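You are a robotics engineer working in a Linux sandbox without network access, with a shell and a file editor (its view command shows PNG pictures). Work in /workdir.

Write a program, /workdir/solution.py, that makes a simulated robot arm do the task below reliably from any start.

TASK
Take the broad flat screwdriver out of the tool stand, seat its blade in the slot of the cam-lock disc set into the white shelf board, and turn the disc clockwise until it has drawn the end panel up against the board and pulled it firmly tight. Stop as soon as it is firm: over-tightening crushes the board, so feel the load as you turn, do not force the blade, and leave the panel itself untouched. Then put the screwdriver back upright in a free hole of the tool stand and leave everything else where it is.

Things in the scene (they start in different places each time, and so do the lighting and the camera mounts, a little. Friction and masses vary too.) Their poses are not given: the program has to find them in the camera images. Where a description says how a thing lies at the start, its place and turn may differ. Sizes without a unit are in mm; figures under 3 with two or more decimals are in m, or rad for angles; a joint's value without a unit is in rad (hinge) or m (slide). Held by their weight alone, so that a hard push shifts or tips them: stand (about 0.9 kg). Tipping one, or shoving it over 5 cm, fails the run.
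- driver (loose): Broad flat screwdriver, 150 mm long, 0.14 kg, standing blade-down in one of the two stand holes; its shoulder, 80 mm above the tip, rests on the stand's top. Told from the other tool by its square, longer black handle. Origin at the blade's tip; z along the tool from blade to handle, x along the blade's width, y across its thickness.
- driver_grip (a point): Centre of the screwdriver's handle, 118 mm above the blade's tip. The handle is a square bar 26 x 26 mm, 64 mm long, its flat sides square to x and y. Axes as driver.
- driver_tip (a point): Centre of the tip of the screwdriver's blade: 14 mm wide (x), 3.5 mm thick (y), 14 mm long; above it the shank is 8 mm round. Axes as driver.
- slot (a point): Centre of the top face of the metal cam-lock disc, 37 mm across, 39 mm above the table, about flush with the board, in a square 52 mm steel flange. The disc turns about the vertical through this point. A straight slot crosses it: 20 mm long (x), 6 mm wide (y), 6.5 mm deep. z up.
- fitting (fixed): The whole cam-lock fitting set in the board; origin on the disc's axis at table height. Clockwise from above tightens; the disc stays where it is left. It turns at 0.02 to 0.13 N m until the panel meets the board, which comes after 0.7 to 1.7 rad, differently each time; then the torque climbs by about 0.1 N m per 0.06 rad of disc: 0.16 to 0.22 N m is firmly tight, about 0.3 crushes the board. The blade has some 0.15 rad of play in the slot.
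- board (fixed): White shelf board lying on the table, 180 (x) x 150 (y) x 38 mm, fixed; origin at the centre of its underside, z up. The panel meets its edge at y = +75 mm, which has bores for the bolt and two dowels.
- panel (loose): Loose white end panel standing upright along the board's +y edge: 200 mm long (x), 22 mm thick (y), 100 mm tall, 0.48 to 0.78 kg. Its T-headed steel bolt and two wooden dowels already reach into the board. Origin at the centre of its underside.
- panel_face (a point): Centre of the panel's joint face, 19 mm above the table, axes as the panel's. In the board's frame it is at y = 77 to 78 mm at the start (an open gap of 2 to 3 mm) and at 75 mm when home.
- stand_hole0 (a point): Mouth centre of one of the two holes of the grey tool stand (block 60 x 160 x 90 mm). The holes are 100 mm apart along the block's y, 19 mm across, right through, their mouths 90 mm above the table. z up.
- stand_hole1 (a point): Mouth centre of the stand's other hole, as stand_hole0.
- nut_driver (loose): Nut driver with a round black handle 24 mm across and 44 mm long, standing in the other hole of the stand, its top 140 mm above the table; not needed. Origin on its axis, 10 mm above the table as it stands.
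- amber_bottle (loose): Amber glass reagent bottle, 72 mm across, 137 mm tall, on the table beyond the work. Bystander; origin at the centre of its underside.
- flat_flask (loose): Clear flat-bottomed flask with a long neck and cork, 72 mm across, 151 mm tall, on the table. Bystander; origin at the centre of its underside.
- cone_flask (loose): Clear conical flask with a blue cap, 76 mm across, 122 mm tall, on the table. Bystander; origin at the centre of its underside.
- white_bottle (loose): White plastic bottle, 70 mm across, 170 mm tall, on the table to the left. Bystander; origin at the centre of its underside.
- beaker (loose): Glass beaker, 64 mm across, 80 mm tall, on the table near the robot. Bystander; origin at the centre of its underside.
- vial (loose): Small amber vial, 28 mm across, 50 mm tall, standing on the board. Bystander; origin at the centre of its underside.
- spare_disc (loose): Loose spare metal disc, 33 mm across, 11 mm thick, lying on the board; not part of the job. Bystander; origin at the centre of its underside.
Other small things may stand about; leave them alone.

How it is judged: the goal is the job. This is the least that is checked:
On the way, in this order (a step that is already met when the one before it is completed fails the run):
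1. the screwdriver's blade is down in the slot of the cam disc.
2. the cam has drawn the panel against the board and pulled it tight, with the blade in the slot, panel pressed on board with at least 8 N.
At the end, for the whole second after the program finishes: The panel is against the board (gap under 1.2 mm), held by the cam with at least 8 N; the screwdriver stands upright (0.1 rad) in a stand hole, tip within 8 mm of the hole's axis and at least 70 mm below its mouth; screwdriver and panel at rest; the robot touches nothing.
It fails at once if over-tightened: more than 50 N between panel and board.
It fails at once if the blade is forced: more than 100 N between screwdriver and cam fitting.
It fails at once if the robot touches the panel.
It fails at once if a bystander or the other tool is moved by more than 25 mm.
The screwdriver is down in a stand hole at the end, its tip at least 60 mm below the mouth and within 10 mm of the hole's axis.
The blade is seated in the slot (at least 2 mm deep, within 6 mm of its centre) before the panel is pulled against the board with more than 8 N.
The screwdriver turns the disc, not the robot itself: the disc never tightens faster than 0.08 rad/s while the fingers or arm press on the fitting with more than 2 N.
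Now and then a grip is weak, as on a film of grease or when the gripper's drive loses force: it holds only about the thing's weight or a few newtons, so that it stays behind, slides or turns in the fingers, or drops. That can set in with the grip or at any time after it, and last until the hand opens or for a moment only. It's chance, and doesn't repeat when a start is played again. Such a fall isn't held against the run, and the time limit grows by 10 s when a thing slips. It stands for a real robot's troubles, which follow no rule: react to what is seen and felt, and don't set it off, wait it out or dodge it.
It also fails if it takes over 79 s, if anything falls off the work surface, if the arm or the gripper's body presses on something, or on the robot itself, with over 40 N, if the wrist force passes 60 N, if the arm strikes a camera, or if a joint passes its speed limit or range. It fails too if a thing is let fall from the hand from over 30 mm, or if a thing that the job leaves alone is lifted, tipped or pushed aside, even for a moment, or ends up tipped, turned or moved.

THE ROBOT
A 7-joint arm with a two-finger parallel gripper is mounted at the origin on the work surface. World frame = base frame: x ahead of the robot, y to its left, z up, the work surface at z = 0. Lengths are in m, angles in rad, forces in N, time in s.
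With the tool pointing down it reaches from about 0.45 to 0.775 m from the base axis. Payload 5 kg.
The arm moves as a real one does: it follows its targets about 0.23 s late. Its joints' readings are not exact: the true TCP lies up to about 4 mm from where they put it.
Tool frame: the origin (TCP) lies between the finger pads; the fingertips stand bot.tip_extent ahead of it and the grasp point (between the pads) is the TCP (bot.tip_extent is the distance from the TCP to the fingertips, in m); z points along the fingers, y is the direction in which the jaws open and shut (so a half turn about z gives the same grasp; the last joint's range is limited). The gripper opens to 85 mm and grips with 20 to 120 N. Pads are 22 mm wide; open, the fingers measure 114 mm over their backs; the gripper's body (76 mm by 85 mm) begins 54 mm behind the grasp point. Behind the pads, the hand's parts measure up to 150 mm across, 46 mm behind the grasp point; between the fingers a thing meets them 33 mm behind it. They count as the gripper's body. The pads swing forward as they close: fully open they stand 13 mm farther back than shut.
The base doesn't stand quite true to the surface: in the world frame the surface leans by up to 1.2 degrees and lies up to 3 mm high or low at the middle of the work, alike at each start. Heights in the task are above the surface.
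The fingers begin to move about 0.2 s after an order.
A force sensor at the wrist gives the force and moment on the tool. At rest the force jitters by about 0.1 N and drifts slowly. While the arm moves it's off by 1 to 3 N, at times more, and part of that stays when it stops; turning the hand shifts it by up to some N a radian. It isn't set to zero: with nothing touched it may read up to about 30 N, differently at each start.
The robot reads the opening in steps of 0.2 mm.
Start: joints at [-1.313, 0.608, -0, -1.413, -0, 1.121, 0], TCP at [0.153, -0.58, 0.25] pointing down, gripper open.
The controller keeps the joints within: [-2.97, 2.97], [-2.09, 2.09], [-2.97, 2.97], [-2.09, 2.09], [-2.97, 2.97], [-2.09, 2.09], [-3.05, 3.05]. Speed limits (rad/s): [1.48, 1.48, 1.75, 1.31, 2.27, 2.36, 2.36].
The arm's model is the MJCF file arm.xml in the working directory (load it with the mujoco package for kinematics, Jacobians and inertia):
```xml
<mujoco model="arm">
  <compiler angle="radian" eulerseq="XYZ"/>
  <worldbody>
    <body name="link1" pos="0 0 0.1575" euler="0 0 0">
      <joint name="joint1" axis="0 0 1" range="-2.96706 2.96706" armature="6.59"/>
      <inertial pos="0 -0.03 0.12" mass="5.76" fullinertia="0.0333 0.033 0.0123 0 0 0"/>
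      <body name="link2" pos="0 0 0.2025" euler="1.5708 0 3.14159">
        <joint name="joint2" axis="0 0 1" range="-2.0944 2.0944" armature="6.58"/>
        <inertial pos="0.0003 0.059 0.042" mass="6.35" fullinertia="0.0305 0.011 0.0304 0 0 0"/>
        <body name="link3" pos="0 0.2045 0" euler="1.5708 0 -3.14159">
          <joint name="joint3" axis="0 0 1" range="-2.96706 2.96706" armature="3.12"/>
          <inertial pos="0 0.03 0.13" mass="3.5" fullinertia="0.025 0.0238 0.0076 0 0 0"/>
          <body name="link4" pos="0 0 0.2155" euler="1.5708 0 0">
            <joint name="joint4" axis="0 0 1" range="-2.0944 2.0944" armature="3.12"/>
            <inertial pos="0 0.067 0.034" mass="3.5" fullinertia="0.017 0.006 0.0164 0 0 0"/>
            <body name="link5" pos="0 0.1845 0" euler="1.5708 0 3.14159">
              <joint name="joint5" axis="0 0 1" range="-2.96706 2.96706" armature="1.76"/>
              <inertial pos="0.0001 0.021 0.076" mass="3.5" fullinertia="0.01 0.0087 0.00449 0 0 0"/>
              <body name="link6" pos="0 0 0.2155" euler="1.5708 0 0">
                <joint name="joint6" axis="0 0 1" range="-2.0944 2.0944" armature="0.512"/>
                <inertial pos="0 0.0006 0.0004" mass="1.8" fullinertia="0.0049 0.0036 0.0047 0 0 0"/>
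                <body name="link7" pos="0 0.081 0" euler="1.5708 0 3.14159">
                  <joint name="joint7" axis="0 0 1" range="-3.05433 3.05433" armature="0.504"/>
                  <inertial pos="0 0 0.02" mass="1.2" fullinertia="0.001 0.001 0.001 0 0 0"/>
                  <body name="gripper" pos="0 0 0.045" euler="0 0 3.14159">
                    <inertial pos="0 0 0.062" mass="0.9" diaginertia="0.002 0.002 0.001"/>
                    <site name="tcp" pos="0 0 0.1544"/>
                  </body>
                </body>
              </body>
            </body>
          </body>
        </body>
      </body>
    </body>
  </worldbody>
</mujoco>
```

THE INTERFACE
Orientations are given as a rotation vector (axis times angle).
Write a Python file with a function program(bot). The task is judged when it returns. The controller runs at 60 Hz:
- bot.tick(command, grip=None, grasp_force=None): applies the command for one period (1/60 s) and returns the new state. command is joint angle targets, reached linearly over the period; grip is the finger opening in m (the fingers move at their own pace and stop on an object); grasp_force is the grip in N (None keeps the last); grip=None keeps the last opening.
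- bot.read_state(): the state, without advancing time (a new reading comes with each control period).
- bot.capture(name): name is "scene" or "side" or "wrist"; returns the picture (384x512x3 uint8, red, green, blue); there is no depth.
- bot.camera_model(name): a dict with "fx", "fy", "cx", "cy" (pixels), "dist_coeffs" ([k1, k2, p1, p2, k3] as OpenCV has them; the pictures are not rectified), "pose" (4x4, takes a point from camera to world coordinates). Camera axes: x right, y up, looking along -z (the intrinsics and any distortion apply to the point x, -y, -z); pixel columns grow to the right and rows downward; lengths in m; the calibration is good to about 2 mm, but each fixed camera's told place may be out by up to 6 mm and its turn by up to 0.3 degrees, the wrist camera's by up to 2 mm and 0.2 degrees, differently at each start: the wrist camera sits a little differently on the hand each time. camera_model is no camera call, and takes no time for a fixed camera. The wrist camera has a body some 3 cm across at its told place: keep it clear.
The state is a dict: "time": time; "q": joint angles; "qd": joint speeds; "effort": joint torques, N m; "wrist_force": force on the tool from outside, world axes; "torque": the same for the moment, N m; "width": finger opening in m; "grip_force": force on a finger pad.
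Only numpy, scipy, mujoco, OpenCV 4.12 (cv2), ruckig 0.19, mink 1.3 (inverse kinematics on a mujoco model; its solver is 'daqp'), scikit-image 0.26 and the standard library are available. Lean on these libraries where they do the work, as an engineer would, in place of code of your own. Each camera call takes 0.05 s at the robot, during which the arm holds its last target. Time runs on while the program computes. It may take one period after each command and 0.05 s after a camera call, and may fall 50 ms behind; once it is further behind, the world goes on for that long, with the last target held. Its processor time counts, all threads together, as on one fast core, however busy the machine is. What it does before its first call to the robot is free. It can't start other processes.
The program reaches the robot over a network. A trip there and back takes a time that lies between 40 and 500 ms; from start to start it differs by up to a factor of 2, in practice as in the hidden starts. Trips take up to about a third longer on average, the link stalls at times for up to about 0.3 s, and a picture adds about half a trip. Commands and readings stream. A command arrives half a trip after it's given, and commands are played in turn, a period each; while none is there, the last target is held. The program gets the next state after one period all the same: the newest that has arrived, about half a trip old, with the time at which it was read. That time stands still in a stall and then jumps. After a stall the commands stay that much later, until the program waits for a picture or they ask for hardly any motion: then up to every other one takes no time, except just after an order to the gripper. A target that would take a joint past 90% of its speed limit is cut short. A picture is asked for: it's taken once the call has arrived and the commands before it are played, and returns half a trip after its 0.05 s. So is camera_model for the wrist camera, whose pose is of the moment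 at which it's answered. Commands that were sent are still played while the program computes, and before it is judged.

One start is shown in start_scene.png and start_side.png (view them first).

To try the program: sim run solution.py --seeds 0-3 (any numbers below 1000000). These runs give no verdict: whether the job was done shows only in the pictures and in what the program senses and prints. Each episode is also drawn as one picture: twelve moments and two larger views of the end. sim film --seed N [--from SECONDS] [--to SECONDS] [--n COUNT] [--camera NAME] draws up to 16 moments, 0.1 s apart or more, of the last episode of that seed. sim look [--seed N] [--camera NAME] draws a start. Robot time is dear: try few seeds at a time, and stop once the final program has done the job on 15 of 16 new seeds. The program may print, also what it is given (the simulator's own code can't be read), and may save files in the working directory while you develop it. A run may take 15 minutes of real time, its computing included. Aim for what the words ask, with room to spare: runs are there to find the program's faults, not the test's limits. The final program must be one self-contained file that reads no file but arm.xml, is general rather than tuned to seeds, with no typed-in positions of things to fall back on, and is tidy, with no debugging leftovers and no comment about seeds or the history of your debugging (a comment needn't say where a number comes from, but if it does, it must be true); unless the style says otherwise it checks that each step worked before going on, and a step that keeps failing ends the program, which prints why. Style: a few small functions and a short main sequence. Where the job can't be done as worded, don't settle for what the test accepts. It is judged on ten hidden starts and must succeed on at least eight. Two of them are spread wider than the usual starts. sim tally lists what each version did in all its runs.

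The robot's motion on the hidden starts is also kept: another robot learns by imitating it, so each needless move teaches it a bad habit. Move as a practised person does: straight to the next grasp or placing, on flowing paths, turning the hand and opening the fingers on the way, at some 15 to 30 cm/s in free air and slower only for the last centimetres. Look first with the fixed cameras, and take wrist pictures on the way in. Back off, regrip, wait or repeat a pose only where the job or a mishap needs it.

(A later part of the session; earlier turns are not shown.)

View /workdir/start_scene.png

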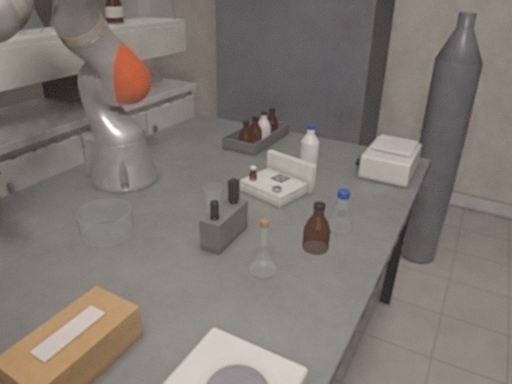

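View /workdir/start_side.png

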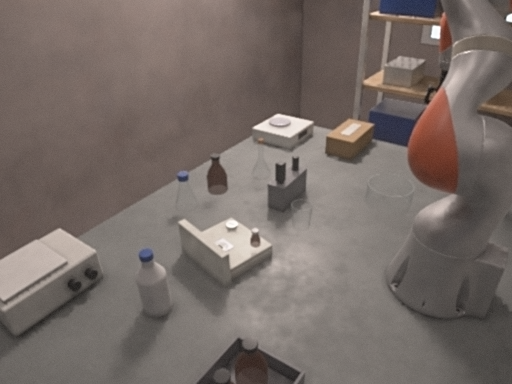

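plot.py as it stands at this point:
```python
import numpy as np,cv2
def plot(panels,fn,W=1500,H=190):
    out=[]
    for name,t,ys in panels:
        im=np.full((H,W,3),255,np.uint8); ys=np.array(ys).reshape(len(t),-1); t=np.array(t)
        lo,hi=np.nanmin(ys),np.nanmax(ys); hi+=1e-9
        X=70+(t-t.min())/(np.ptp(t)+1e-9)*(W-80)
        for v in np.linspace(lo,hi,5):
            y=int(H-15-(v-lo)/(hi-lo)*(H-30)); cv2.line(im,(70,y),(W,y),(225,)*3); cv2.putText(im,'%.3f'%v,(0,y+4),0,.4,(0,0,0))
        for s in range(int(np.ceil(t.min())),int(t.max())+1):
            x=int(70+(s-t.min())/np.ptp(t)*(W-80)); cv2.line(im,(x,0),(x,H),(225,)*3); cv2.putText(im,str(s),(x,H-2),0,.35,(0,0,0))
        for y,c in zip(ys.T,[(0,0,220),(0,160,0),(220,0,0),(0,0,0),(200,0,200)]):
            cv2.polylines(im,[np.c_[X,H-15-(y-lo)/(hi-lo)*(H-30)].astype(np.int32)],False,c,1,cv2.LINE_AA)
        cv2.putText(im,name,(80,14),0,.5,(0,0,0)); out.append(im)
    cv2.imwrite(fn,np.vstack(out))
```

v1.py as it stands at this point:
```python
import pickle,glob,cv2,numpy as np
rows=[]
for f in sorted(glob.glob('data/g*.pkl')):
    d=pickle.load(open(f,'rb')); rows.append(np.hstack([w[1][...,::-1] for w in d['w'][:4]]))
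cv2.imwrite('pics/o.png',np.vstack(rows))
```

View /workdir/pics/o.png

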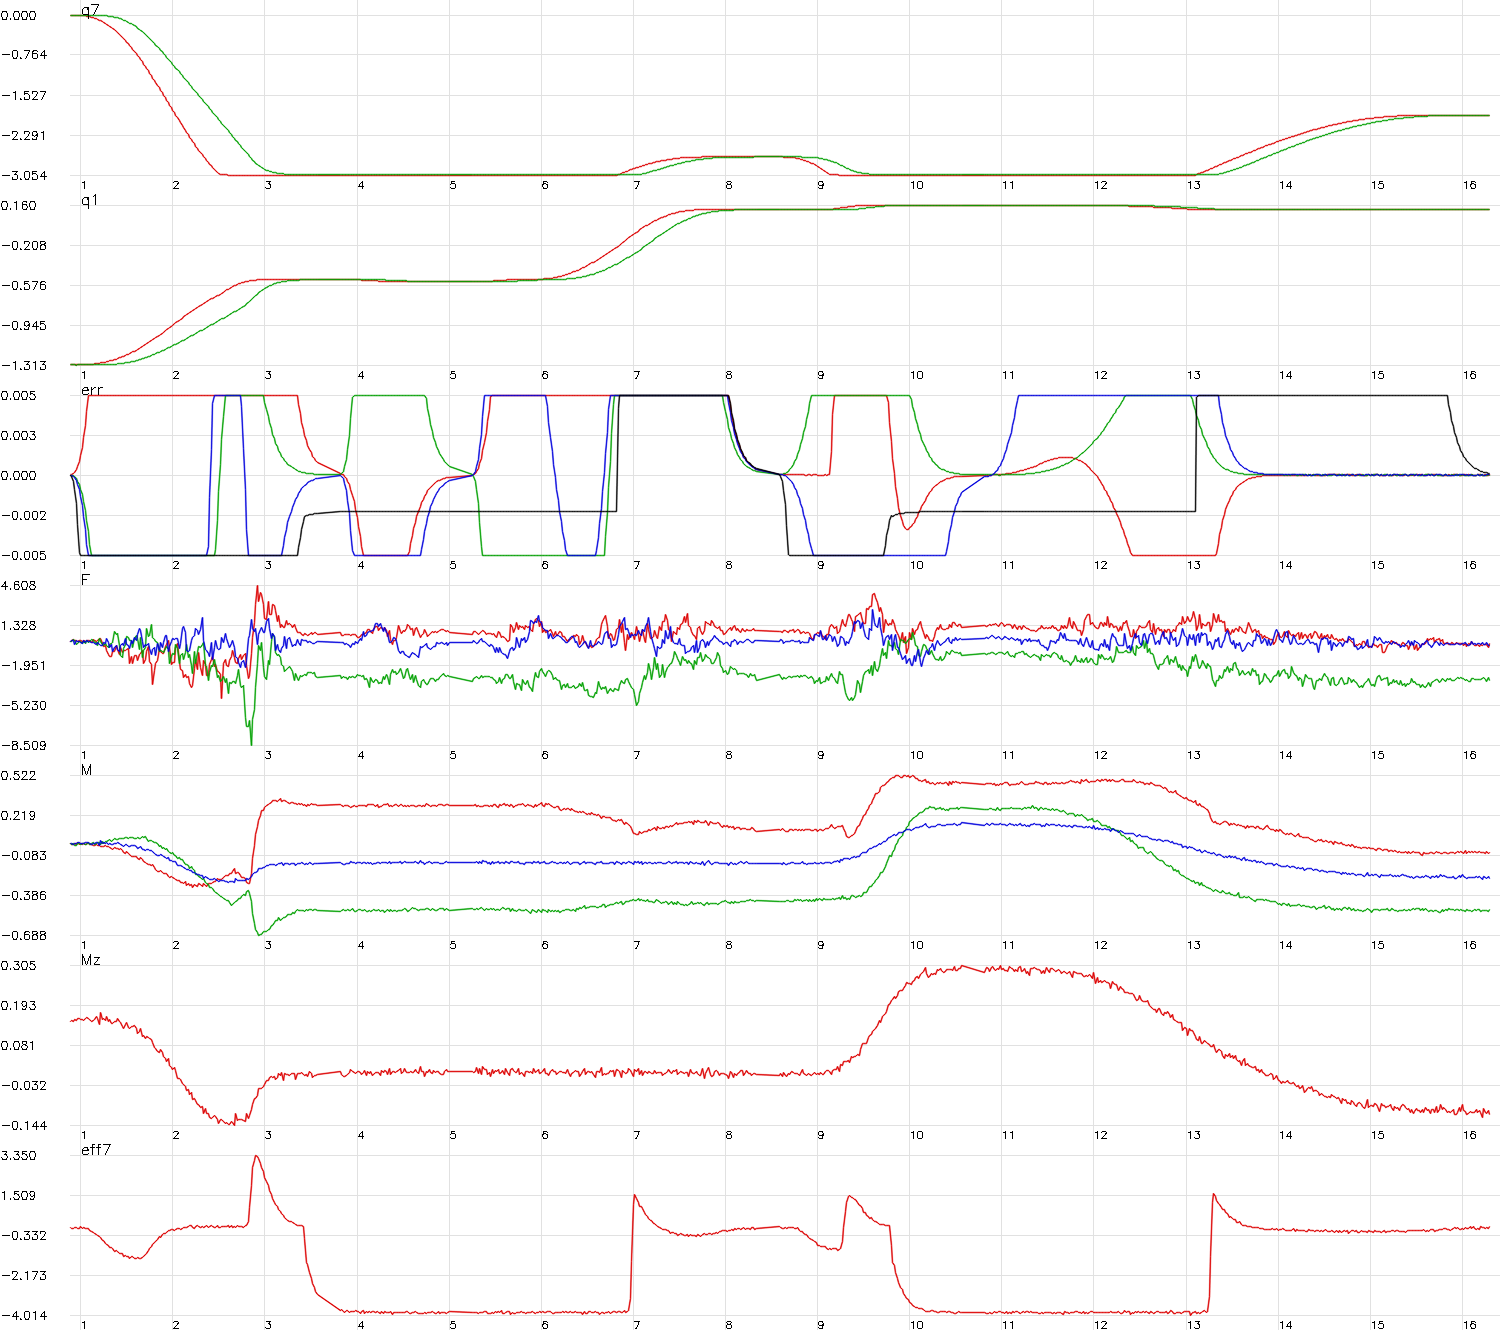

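```bash
cd /workdir; cat > v3.py <<'E'
import pickle,glob,mujoco
from plot import *
from scipy.spatial.transform import Rotation as Ro
np.set_printoptions(precision=3,suppress=True,linewidth=160)
m=mujoco.MjModel.from_xml_path('arm.xml');dd=mujoco.MjData(m)
def fk(q):
    dd.qpos[:]=q;mujoco.mj_kinematics(m,dd);return dd.site_xmat[0].reshape(3,3).copy()
P=[]
for f in sorted(glob.glob('data/g*.pkl')):
    d=pickle.load(open(f,'rb'))
    L=d['log'];t=np.array([l[2]['time'] for l in L]);g=lambda k:np.array([l[2][k] for l in L])
    F=g('wrist_force');M=g('torque');q=g('q');R=np.array([fk(x) for x in q])
    yaw=np.unwrap(np.arctan2(R[:,1,0],R[:,0,0]));print('tilt',np.arccos(-R[:,2,2]).max())
    for name,A in(('R',np.c_[R.reshape(-1,9),t*0+1]),('cs',np.c_[np.cos(yaw),np.sin(yaw),t*0+1]),('lin',np.c_[yaw,t*0+1])):
        c=np.linalg.lstsq(A,np.c_[M,F],rcond=None)[0];print(name,(np.c_[M,F]-A@c).std(0))
        if name=='cs':print(c.T);res=(np.c_[M,F]-A@c)[:,2]
    P+=[('Mz vs yaw',yaw,M[:,2]),('res',t,res)]
plot(P,'pics/o.png')
E
python v3.py
```

View /workdir/pics/o.png

```text
tilt 0.27533082186406893
R [0.029 0.019 0.006 0.552 0.72  0.542]
cs [0.096 0.118 0.036 0.65  0.768 0.602]
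[[ -0.336  -0.231   0.52 ]
 [  0.075  -0.427  -0.207]
 [ -0.064  -0.214   0.035]
 [ -1.7    -0.615   7.497]
 [  0.652  -1.629  13.99 ]
 [ -0.161  -0.015 -26.274]]
lin [0.142 0.272 0.116 0.829 1.238 0.605]
tilt 0.38494080332988967
R [0.04  0.022 0.008 0.665 0.906 0.732]
cs [0.124 0.113 0.014 0.764 0.992 0.812]
[[ -0.093  -0.084  -0.055]
 [  0.132  -0.174   0.054]
 [ -0.213  -0.07    0.006]
 [  0.852  -0.182   1.592]
 [  0.294   0.95  -13.76 ]
 [  0.122   0.252  -6.507]]
lin [0.134 0.165 0.087 0.876 1.066 0.821]
tilt 0.34940467742297865
R [0.036 0.021 0.007 0.593 0.729 0.607]
cs [0.084 0.099 0.01  0.678 0.784 0.641]
[[-0.076 -0.021  0.023]
 [ 0.006 -0.196 -0.043]
 [ 0.001 -0.054  0.003]
 [-0.352 -0.208  6.963]
 [-0.172 -0.285 -0.823]
 [ 0.053 -0.015  0.348]]
lin [0.086 0.131 0.032 0.696 0.796 0.639]
tilt 0.2499039857714893
R [0.037 0.113 0.01  0.804 0.763 1.275]
cs [0.083 0.155 0.01  0.933 0.831 1.466]
[[  0.235  -0.059   0.068]
 [ -0.051   0.189   0.041]
 [ -0.008  -0.084   0.002]
 [ -0.088  -0.069  -1.322]
 [  0.179   0.249  -5.742]
 [ -0.314  -0.6   -22.328]]
lin [0.123 0.177 0.046 0.928 0.844 1.457]
```

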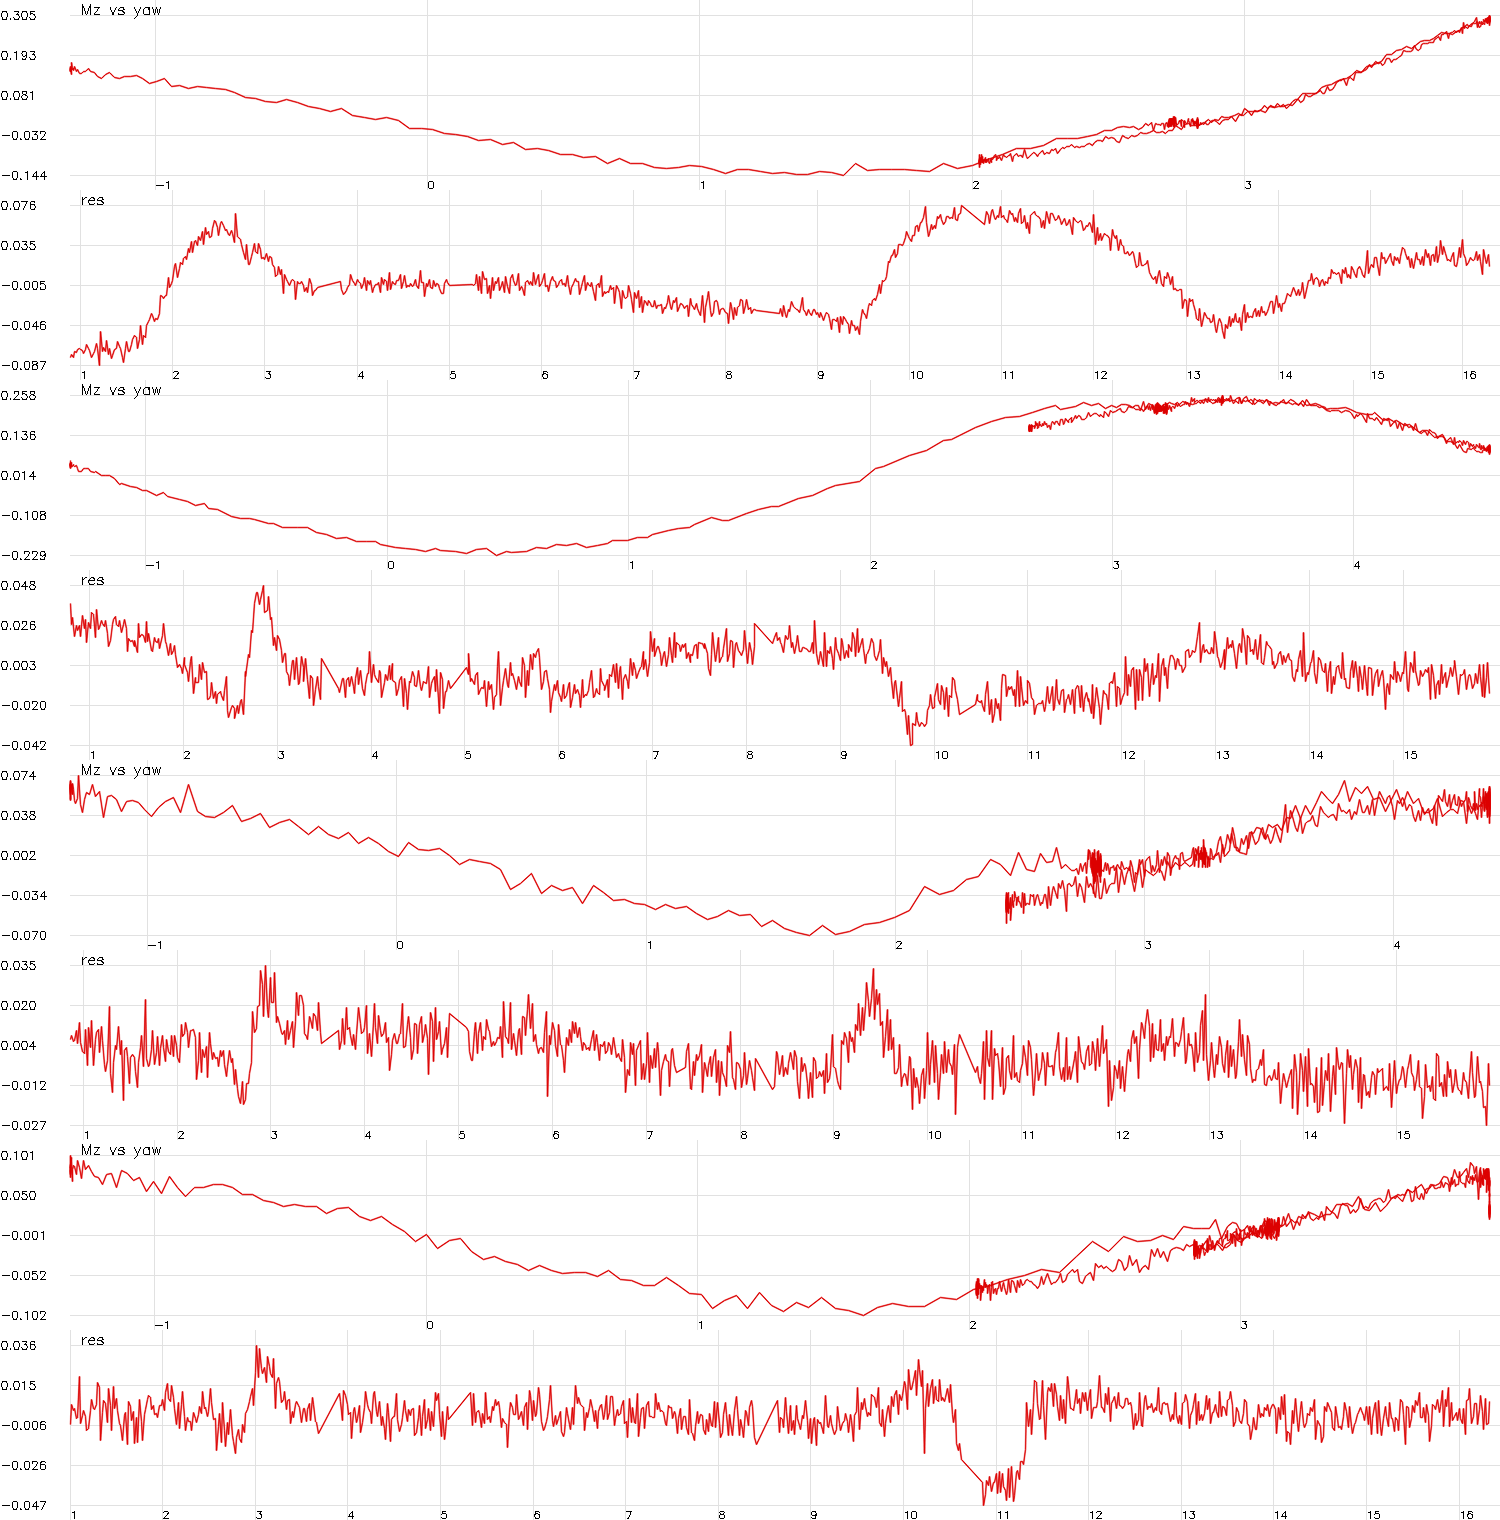

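```bash
cd /workdir; cat > v1.py <<'E'
import pickle,glob,cv2,numpy as np
D=[pickle.load(open(f,'rb')) for f in sorted(glob.glob('data/g*.pkl'))]
def c(i,j,x,y,r=64,g=1): 
    im=D[i]['w'][j][1][y-r:y+r,x-r:x+r,::-1]
    return cv2.resize(np.clip(im*1.0*g,0,255).astype(np.uint8),(512,512),interpolation=cv2.INTER_CUBIC)
cv2.imwrite('pics/o.png',np.vstack([np.hstack([c(0,0,190,200,g=1.8),c(0,1,170,230,g=1.8),c(2,1,310,190,g=1.8)]),np.hstack([c(0,2,242,175,40),c(1,2,242,168,40),c(2,3,155,255,50)])]))
E
python v1.py
```

View /workdir/pics/o.png

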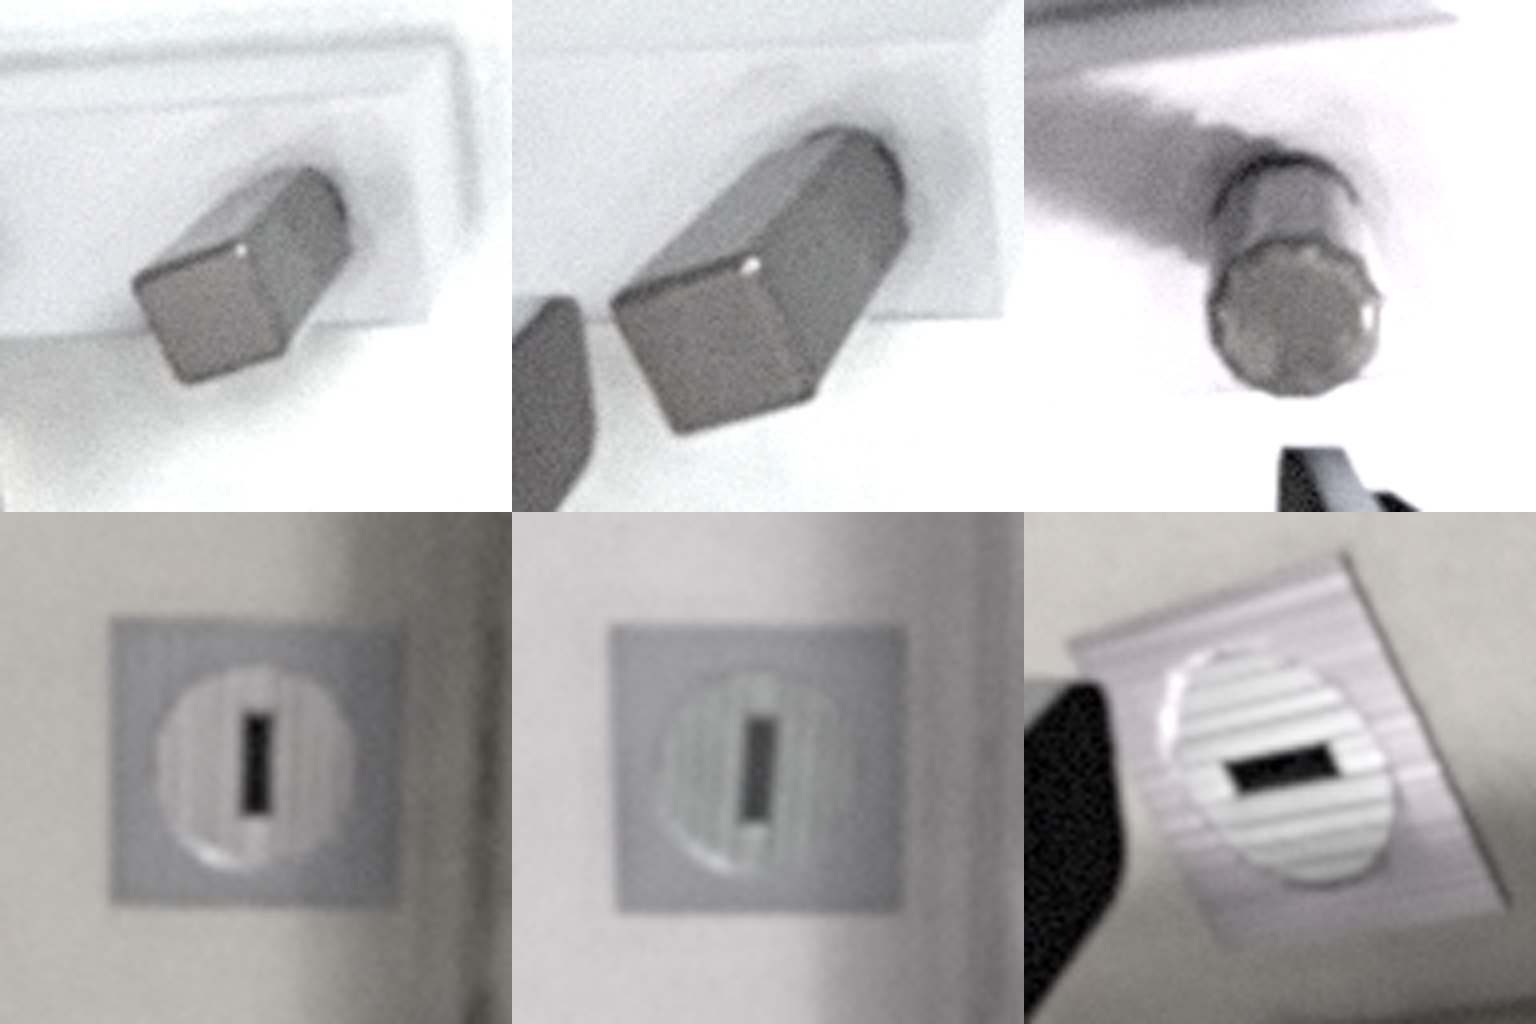

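```bash
cd /workdir; cat > fine.py <<'E'
from itertools import product, combinations
from scipy.optimize import least_squares
def place(points,pose): return np.asarray(points)@rot_z(pose[3]).T+pose[:3]
def corners(box): return np.array(box[0])+np.array(list(product((-1,1),repeat=3)))*box[1]
def ring(r,z,n=16):
    a=np.arange(n)*2*np.pi/n
    return np.c_[r*np.cos(a),r*np.sin(a),np.full(n,z)]
HANDLE=corners(((0,0,.128),(.013,.013,.032)))
NUT=np.r_[ring(.012,.096),ring(.012,.14)]
SLOT=np.array([[.01,.003,0],[-.01,.003,0],[-.01,-.003,0],[.01,-.003,0]])
def on_plane(view,uv,z):
    m=view.model
    K=np.array([[m['fx'],0,m['cx']],[0,m['fy'],m['cy']],[0,0,1]])
    x,y=cv2.undistortPoints(np.array([[uv]],float),K,np.asarray(m['dist_coeffs'],float))[0,0]
    d=view.R@[x,-y,-1]
    return view.eye+d*(z-view.eye[2])/d[2]
def match_dark(view,shape,pose,turns,reach):
    best=(-9,pose)
    mid=shape.mean(0)
    image=cv2.copyMakeBorder(view.log,*[200]*4,cv2.BORDER_REPLICATE)
    for turn in turns:
        p=pose+[0,0,0,turn]
        uv=view.project(place(shape,p))
        lo=np.floor(uv.min(0)).astype(int)-6; w,h=np.ceil(uv.max(0)).astype(int)+6-lo
        inside=np.zeros((h,w),np.uint8)
        cv2.fillConvexPoly(inside,cv2.convexHull(np.rint((uv-lo)*16).astype(np.int32)),1,shift=4)
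        k=cv2.getStructuringElement(cv2.MORPH_ELLIPSE,(7,7))
        rim=(cv2.dilate(inside,k)-inside).astype(np.float32); core=(inside-.8*cv2.erode(inside,k)).astype(np.float32)
        x,y=lo+200-reach
        s=cv2.matchTemplate(image[y:y+h+2*reach,x:x+w+2*reach],rim/rim.sum()-core/core.sum(),cv2.TM_CCORR)
        _,score,_,at=cv2.minMaxLoc(s)
        if score>best[0]:
            c=place(mid,p)
            p[:3]+=on_plane(view,view.project(c)+at-reach,c[2])-c
            best=score,p
    return best
def silhouette(view,shape,pose):
    hull=cv2.convexHull(view.project(place(shape,pose)).astype(np.float32),returnPoints=False)[:,0]
    return np.stack([shape[hull],shape[np.roll(hull,-1)]],1)
def box_edges(boxes):
    return np.array([(a,b) for box in boxes for a,b in combinations(corners(box),2) if (a!=b).sum()==1])
def cut(segs,length):
    out=[]
    for a,b in segs:
        n=max(1,round(np.linalg.norm(b-a)/length)); t=np.linspace(0,1,n+1)[:,None]
        p=a+t*(b-a); out+=zip(p[:-1],p[1:])
    return np.array(out)
def seen_edges(view,boxes,pose,blockers=()):
    e=cut(box_edges(boxes),.015)
    eye=(view.eye-pose[:3])@rot_z(pose[3])
    return e[~hidden(e.reshape(-1,3),eye,[*boxes,*blockers]).reshape(-1,2).any(1)]
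def fit_edges(view,edges,pose,reaches,spread,dark=False):
    start=pose=np.array(pose,float)
    for reach in reaches:
        a,b=view.project(place(edges,pose)).transpose(1,0,2)
        n=(b-a)@[[0,-1],[1,0]]; n/=np.linalg.norm(n,axis=1,keepdims=True)+1e-9
        offs=np.arange(-reach-1,reach+1.1,.5)
        uv=(a+np.linspace(.1,.9,7)[:,None,None]*(b-a))[:,:,None]+n[:,None]*offs[:,None]
        prof=cv2.remap(view.rgb.astype(np.float32),uv.reshape(-1,len(offs),2).astype(np.float32),None,cv2.INTER_CUBIC,borderMode=cv2.BORDER_REPLICATE).reshape(7,len(a),-1,3).mean(0)
        g=prof[:,2:]-prof[:,:-2]
        g=np.maximum(g.mean(2),0) if dark else np.linalg.norm(g,axis=2)/1.73
        offs=offs[1:-1]
        k=(g*np.exp(-.5*(offs/reach)**2))[:,1:-1].argmax(1)+1; i=np.arange(len(k))
        l,c,r=g[i,k-1],g[i,k],g[i,k+1]
        off=offs[k]+np.clip(.25*(r-l)/np.maximum(2*c-l-r,1e-6),-.5,.5)
        w=np.clip((c-1)/6,0,1)
        mids=edges.mean(1); found=view.project(place(mids,pose))+n*off[:,None]
        miss=lambda p: ((view.project(place(mids,p))-found)*n).sum(1)
        pose=least_squares(lambda p:np.r_[w*miss(p),.3*(p-start)/spread],pose,loss='cauchy',f_scale=.15*reach,x_scale=[.001,.001,.001,.01],max_nfev=8).x
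    view.dbg=getattr(view,'dbg',[])+[(view.project(place(edges,pose)),found,w)]
    return pose,float(np.mean(w*(abs(miss(pose))<.8)))
def fit_dark(view,shape,pose,spread):
    for reaches in ((4,3),(2,2)):
        pose,q=fit_edges(view,cut(silhouette(view,shape,pose),.007),pose,reaches,spread,True)
    return pose,q
def look_stand(view,stand):
    _,h=match_dark(view,HANDLE,np.r_[place([0,.05,0],stand),stand[3]],np.arange(-.7,.8,.26),45)
    s1,h=match_dark(view,HANDLE,h,np.arange(-.8,.8,.1),8)
    s2,n=match_dark(view,NUT,np.r_[h[:3]-rot_z(stand[3])@[0,.1,0],0],[0],30)
    s2,n=match_dark(view,NUT,n,[0],8)
    d=h-n
    stand=np.r_[(h+n)[:3]/2,np.arctan2(-d[0],d[1])]
    blockers=[((0,.05,.125),(.02,.02,.036)),((0,-.05,.115),(.015,.015,.026))]
    stand,q=fit_edges(view,seen_edges(view,STAND,stand,blockers),stand,(6,4,3,2),[.005,.005,.005,.05])
    c=place([0,0,.128],h); h[:3]=on_plane(view,view.project(c),stand[2]+.128)-[0,0,.128]
    h,qh=fit_dark(view,HANDLE,h,[.005,.005,1e-5,.3])
    return stand,h,(s1,s2,np.linalg.norm(d[:2]),q,qh)
def look_board(view,board):
    s,slot=match_dark(view,SLOT,np.r_[place([0,.04,.039],board),board[3]],np.arange(-1.5,1.6,.2),35)
    board=np.r_[slot[:3]-rot_z(board[3])@[0,.04,.039],board[3]]
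    board,q=fit_edges(view,seen_edges(view,BOARD,board),board,(12,8,4,3,2),[.01,.01,.005,.1])
    slot[:3]=on_plane(view,view.project(slot[:3]),board[2]+.039)
    slot,qs=fit_dark(view,SLOT,slot,[.005,.005,1e-5,.3])
    return board,slot,(s,q,qs)
E
cat > dbg.py <<'E'
import cv2,numpy as np
def draw(v,centre,r=128,out=512):
    k=out/2/r; o=np.array(centre)-r
    im=cv2.warpAffine(v.rgb[...,::-1].copy(),np.array([[k,0,-k*o[0]],[0,k,-k*o[1]]]),(out,out),flags=cv2.INTER_CUBIC)
    P=lambda p:tuple(np.rint((p-o)*k*16).astype(int))
    for e,f,w in getattr(v,'dbg',[]):
        for (a,b),c,ww in zip(e,f,w):
            cv2.line(im,P(a+.25*(b-a)),P(a+.75*(b-a)),(0,255,0),1,cv2.LINE_AA,4)
            cv2.circle(im,P(c),20,(255*(1-ww),0,255*ww),-1,8,4)
    return im
def grid(ims,n,fn):
    ims=ims+[ims[0]*0]*(-len(ims)%n); cv2.imwrite(fn,np.vstack([np.hstack(ims[i:i+n]) for i in range(0,len(ims),n)]))
E
cat > t2.py <<'E'
import pickle,glob,time
exec(open('vis.py').read()+open('fine.py').read());from dbg import *
np.set_printoptions(precision=4,suppress=True,linewidth=200)
ims=[]
for f in sorted(glob.glob('data/g*.pkl')):
    d=pickle.load(open(f,'rb'))
    for tag,im,m,s in d['w']:
        v=View(im,m,m['pose']);t=time.process_time()
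        a,b,q=(look_stand(v,d['stand']) if tag[0]=='s' else look_board(v,d['board']))
        print(tag,a,b,(b[:3]-a[:3])@rot_z(a[3]),np.round(q,3),round(time.process_time()-t,2))
        if tag!='b1':ims.append(draw(v,v.project(a[:3]+[0,0,.08]),140))
grid(ims,4,'pics/o.png')
E
python t2.py
```

View /workdir/pics/o.png

```text
s0 [ 0.4514 -0.361   0.0025 -0.3355] [ 0.4676 -0.3136  0.0025  0.1778] [-0.0003  0.05   -0.    ] [0.256 0.402 0.102 0.323 0.733] 0.08
Traceback (most recent call last):
  File "/workdir/t2.py", line 11, in <module>
    if tag!='b1':ims.append(draw(v,v.project(a[:3]+[0,0,.08]),140))
                            ~~~~^^^^^^^^^^^^^^^^^^^^^^^^^^^^^^^^^^
  File "/workdir/dbg.py", line 9, in draw
    cv2.circle(im,P(c),20,(255*(1-ww),0,255*ww),-1,8,4)
    ~~~~~~~~~~^^^^^^^^^^^^^^^^^^^^^^^^^^^^^^^^^^^^^^^^^
cv2.error: OpenCV(4.12.0) :-1: error: (-5:Bad argument) in function 'circle'
> Overload resolution failed:
>  - Scalar value for argument 'color' is not numeric
>  - Scalar value for argument 'color' is not numeric
```

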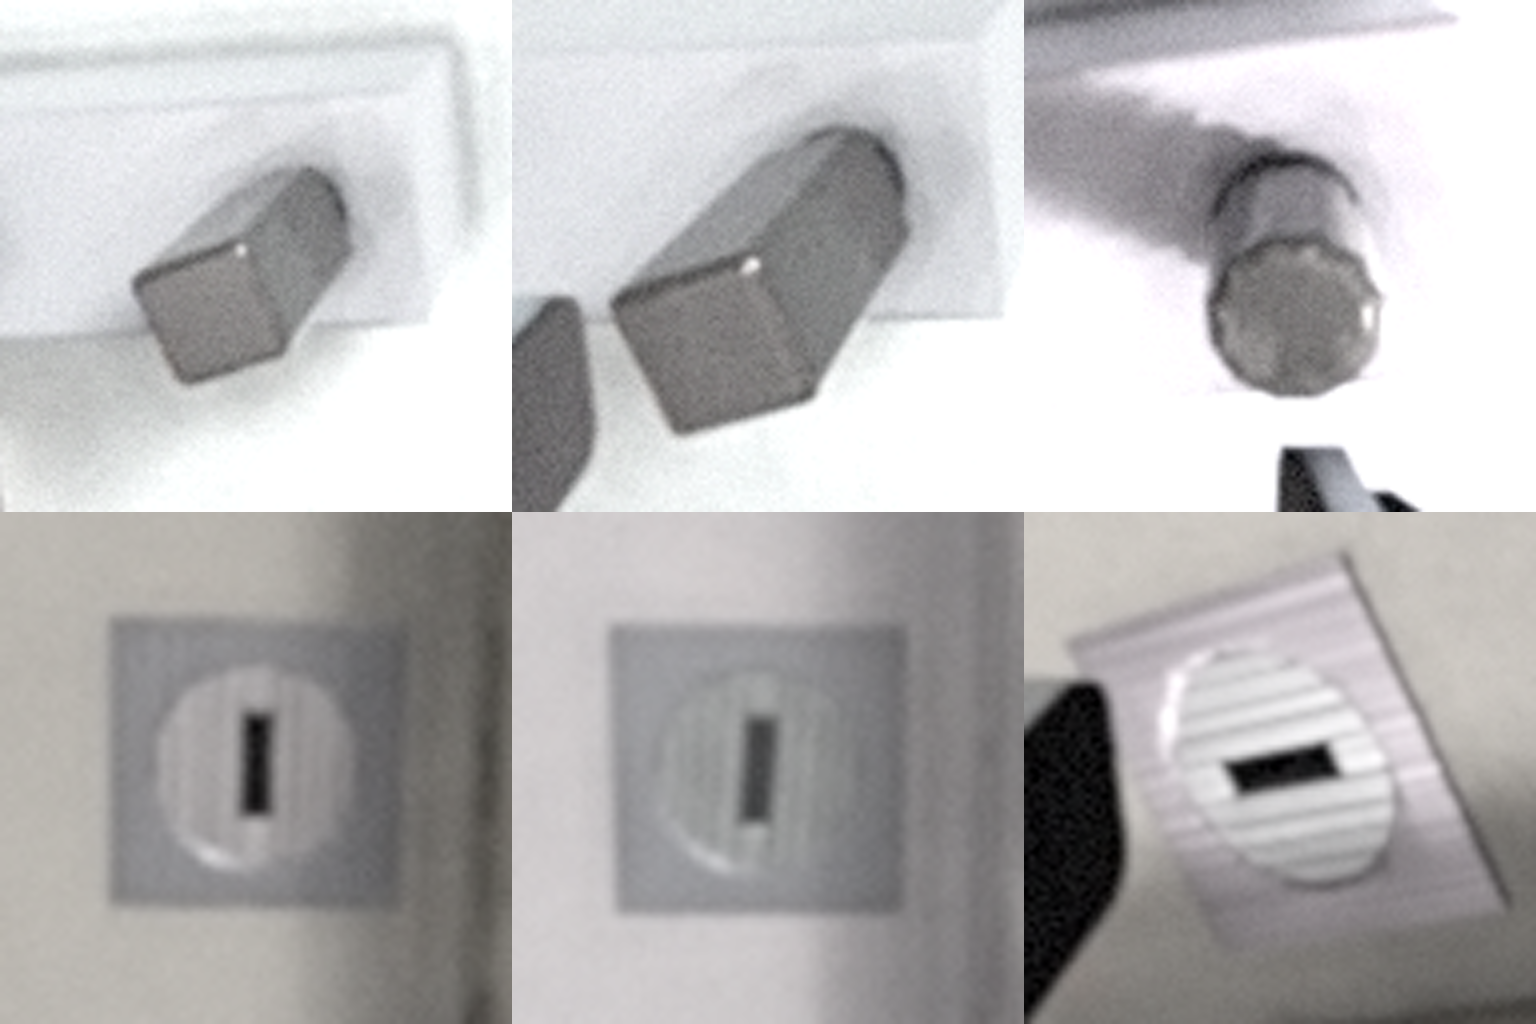

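```bash
cd /workdir; sed -i 's/(255\*(1-ww),0,255\*ww)/(int(255*(1-ww)),0,int(255*ww))/' dbg.py; python t2.py
```

View /workdir/pics/o.png

```text
s0 [ 0.4514 -0.361   0.0025 -0.3355] [ 0.4676 -0.3136  0.0025  0.1778] [-0.0003  0.05   -0.    ] [0.256 0.402 0.102 0.323 0.733] 0.09
s1 [ 0.4517 -0.3616  0.0024 -0.342 ] [ 0.4671 -0.313   0.0024  0.2116] [-0.0017  0.0509 -0.    ] [0.321 0.373 0.102 0.385 0.592] 0.09
b0 [ 0.5856  0.0378  0.0036 -0.343 ] [ 0.5955  0.0719  0.0426 -0.2489] [-0.0021  0.0355  0.039 ] [0.626 0.661 0.625] 0.08
b1 [ 0.584   0.0396 -0.     -0.3389] [ 0.5955  0.0734  0.039  -0.3395] [-0.0004  0.0357  0.039 ] [0.684 0.565 0.625] 0.06
b2 [ 0.5857  0.0382  0.0001 -0.3433] [ 0.5977  0.0702  0.0391 -0.3406] [0.0005 0.0341 0.039 ] [0.635 0.759 0.625] 0.05
s0 [ 0.4919 -0.3912  0.0056  0.2942] [ 0.4759 -0.3408  0.0056  0.3367] [-0.0007  0.0528 -0.    ] [0.282 0.31  0.107 0.459 0.65 ] 0.08
s1 [ 0.543  -0.4054 -0.0189  0.3717] [ 0.5391 -0.3782 -0.0189  0.6938] [ 0.0063  0.0267 -0.    ] [0.231 0.064 0.1   0.212 0.241] 0.09
b0 [ 0.6074  0.2607 -0.0028  0.3095] [0.5964 0.2936 0.0362 0.2244] [-0.0005  0.0347  0.039 ] [0.377 0.594 0.875] 0.05
b1 [ 0.6267  0.2712 -0.0023  0.3187] [0.6257 0.31   0.0367 0.5474] [0.0113 0.0371 0.039 ] [0.679 0.328 0.558] 0.05
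b2 [ 0.6062  0.2606 -0.0026  0.3105] [0.5951 0.2936 0.0364 0.2231] [-0.0004  0.0348  0.039 ] [0.423 0.776 1.   ] 0.05
s0 [ 0.3988 -0.2802  0.0012  2.986 ] [ 0.3899 -0.3299  0.0012  3.293 ] [ 0.0011  0.0504 -0.    ] [0.395 0.301 0.102 0.739 0.584] 0.08
s1 [ 0.3984 -0.2798  0.0031  2.9793] [ 0.389  -0.3285  0.0031  3.3031] [ 0.0015  0.0496 -0.    ] [0.396 0.357 0.101 0.624 0.631] 0.09
b0 [0.5706 0.097  0.0006 0.054 ] [0.5685 0.1327 0.0396 0.0206] [-0.0002  0.0357  0.039 ] [0.72  0.797 0.5  ] 0.05
b1 [ 0.5693  0.0979 -0.0018  0.0586] [0.5667 0.1325 0.0372 0.0154] [-0.0006  0.0347  0.039 ] [0.87  0.557 0.5  ] 0.07
b2 [0.5708 0.0975 0.0009 0.0483] [0.5684 0.133  0.0399 0.0186] [-0.0006  0.0356  0.039 ] [0.714 0.604 0.5  ] 0.05
s0 [ 0.4275 -0.3259  0.0001  0.1383] [ 0.4225 -0.2752  0.0001  0.3691] [ 0.0021  0.0509 -0.    ] [0.412 0.426 0.1   0.469 0.575] 0.09
s1 [ 0.4299 -0.3306 -0.007   0.1007] [ 0.4252 -0.2811 -0.007   0.2996] [0.0003 0.0498 0.    ] [0.332 0.271 0.098 0.399 0.57 ] 0.08
b0 [ 0.4359 -0.0244  0.0033 -0.2906] [ 0.4462  0.0102  0.0423 -0.3998] [-0.0001  0.0361  0.039 ] [0.707 0.607 0.5  ] 0.06
b1 [ 0.4345 -0.0226  0.0001 -0.2879] [ 0.4443  0.0113  0.0391 -0.3693] [-0.0001  0.0353  0.039 ] [0.744 0.368 0.5  ] 0.06
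b2 [ 0.4359 -0.0246  0.0005 -0.2908] [ 0.4463  0.0089  0.0395 -0.3941] [0.0003 0.0351 0.039 ] [0.747 0.707 0.5  ] 0.06
```

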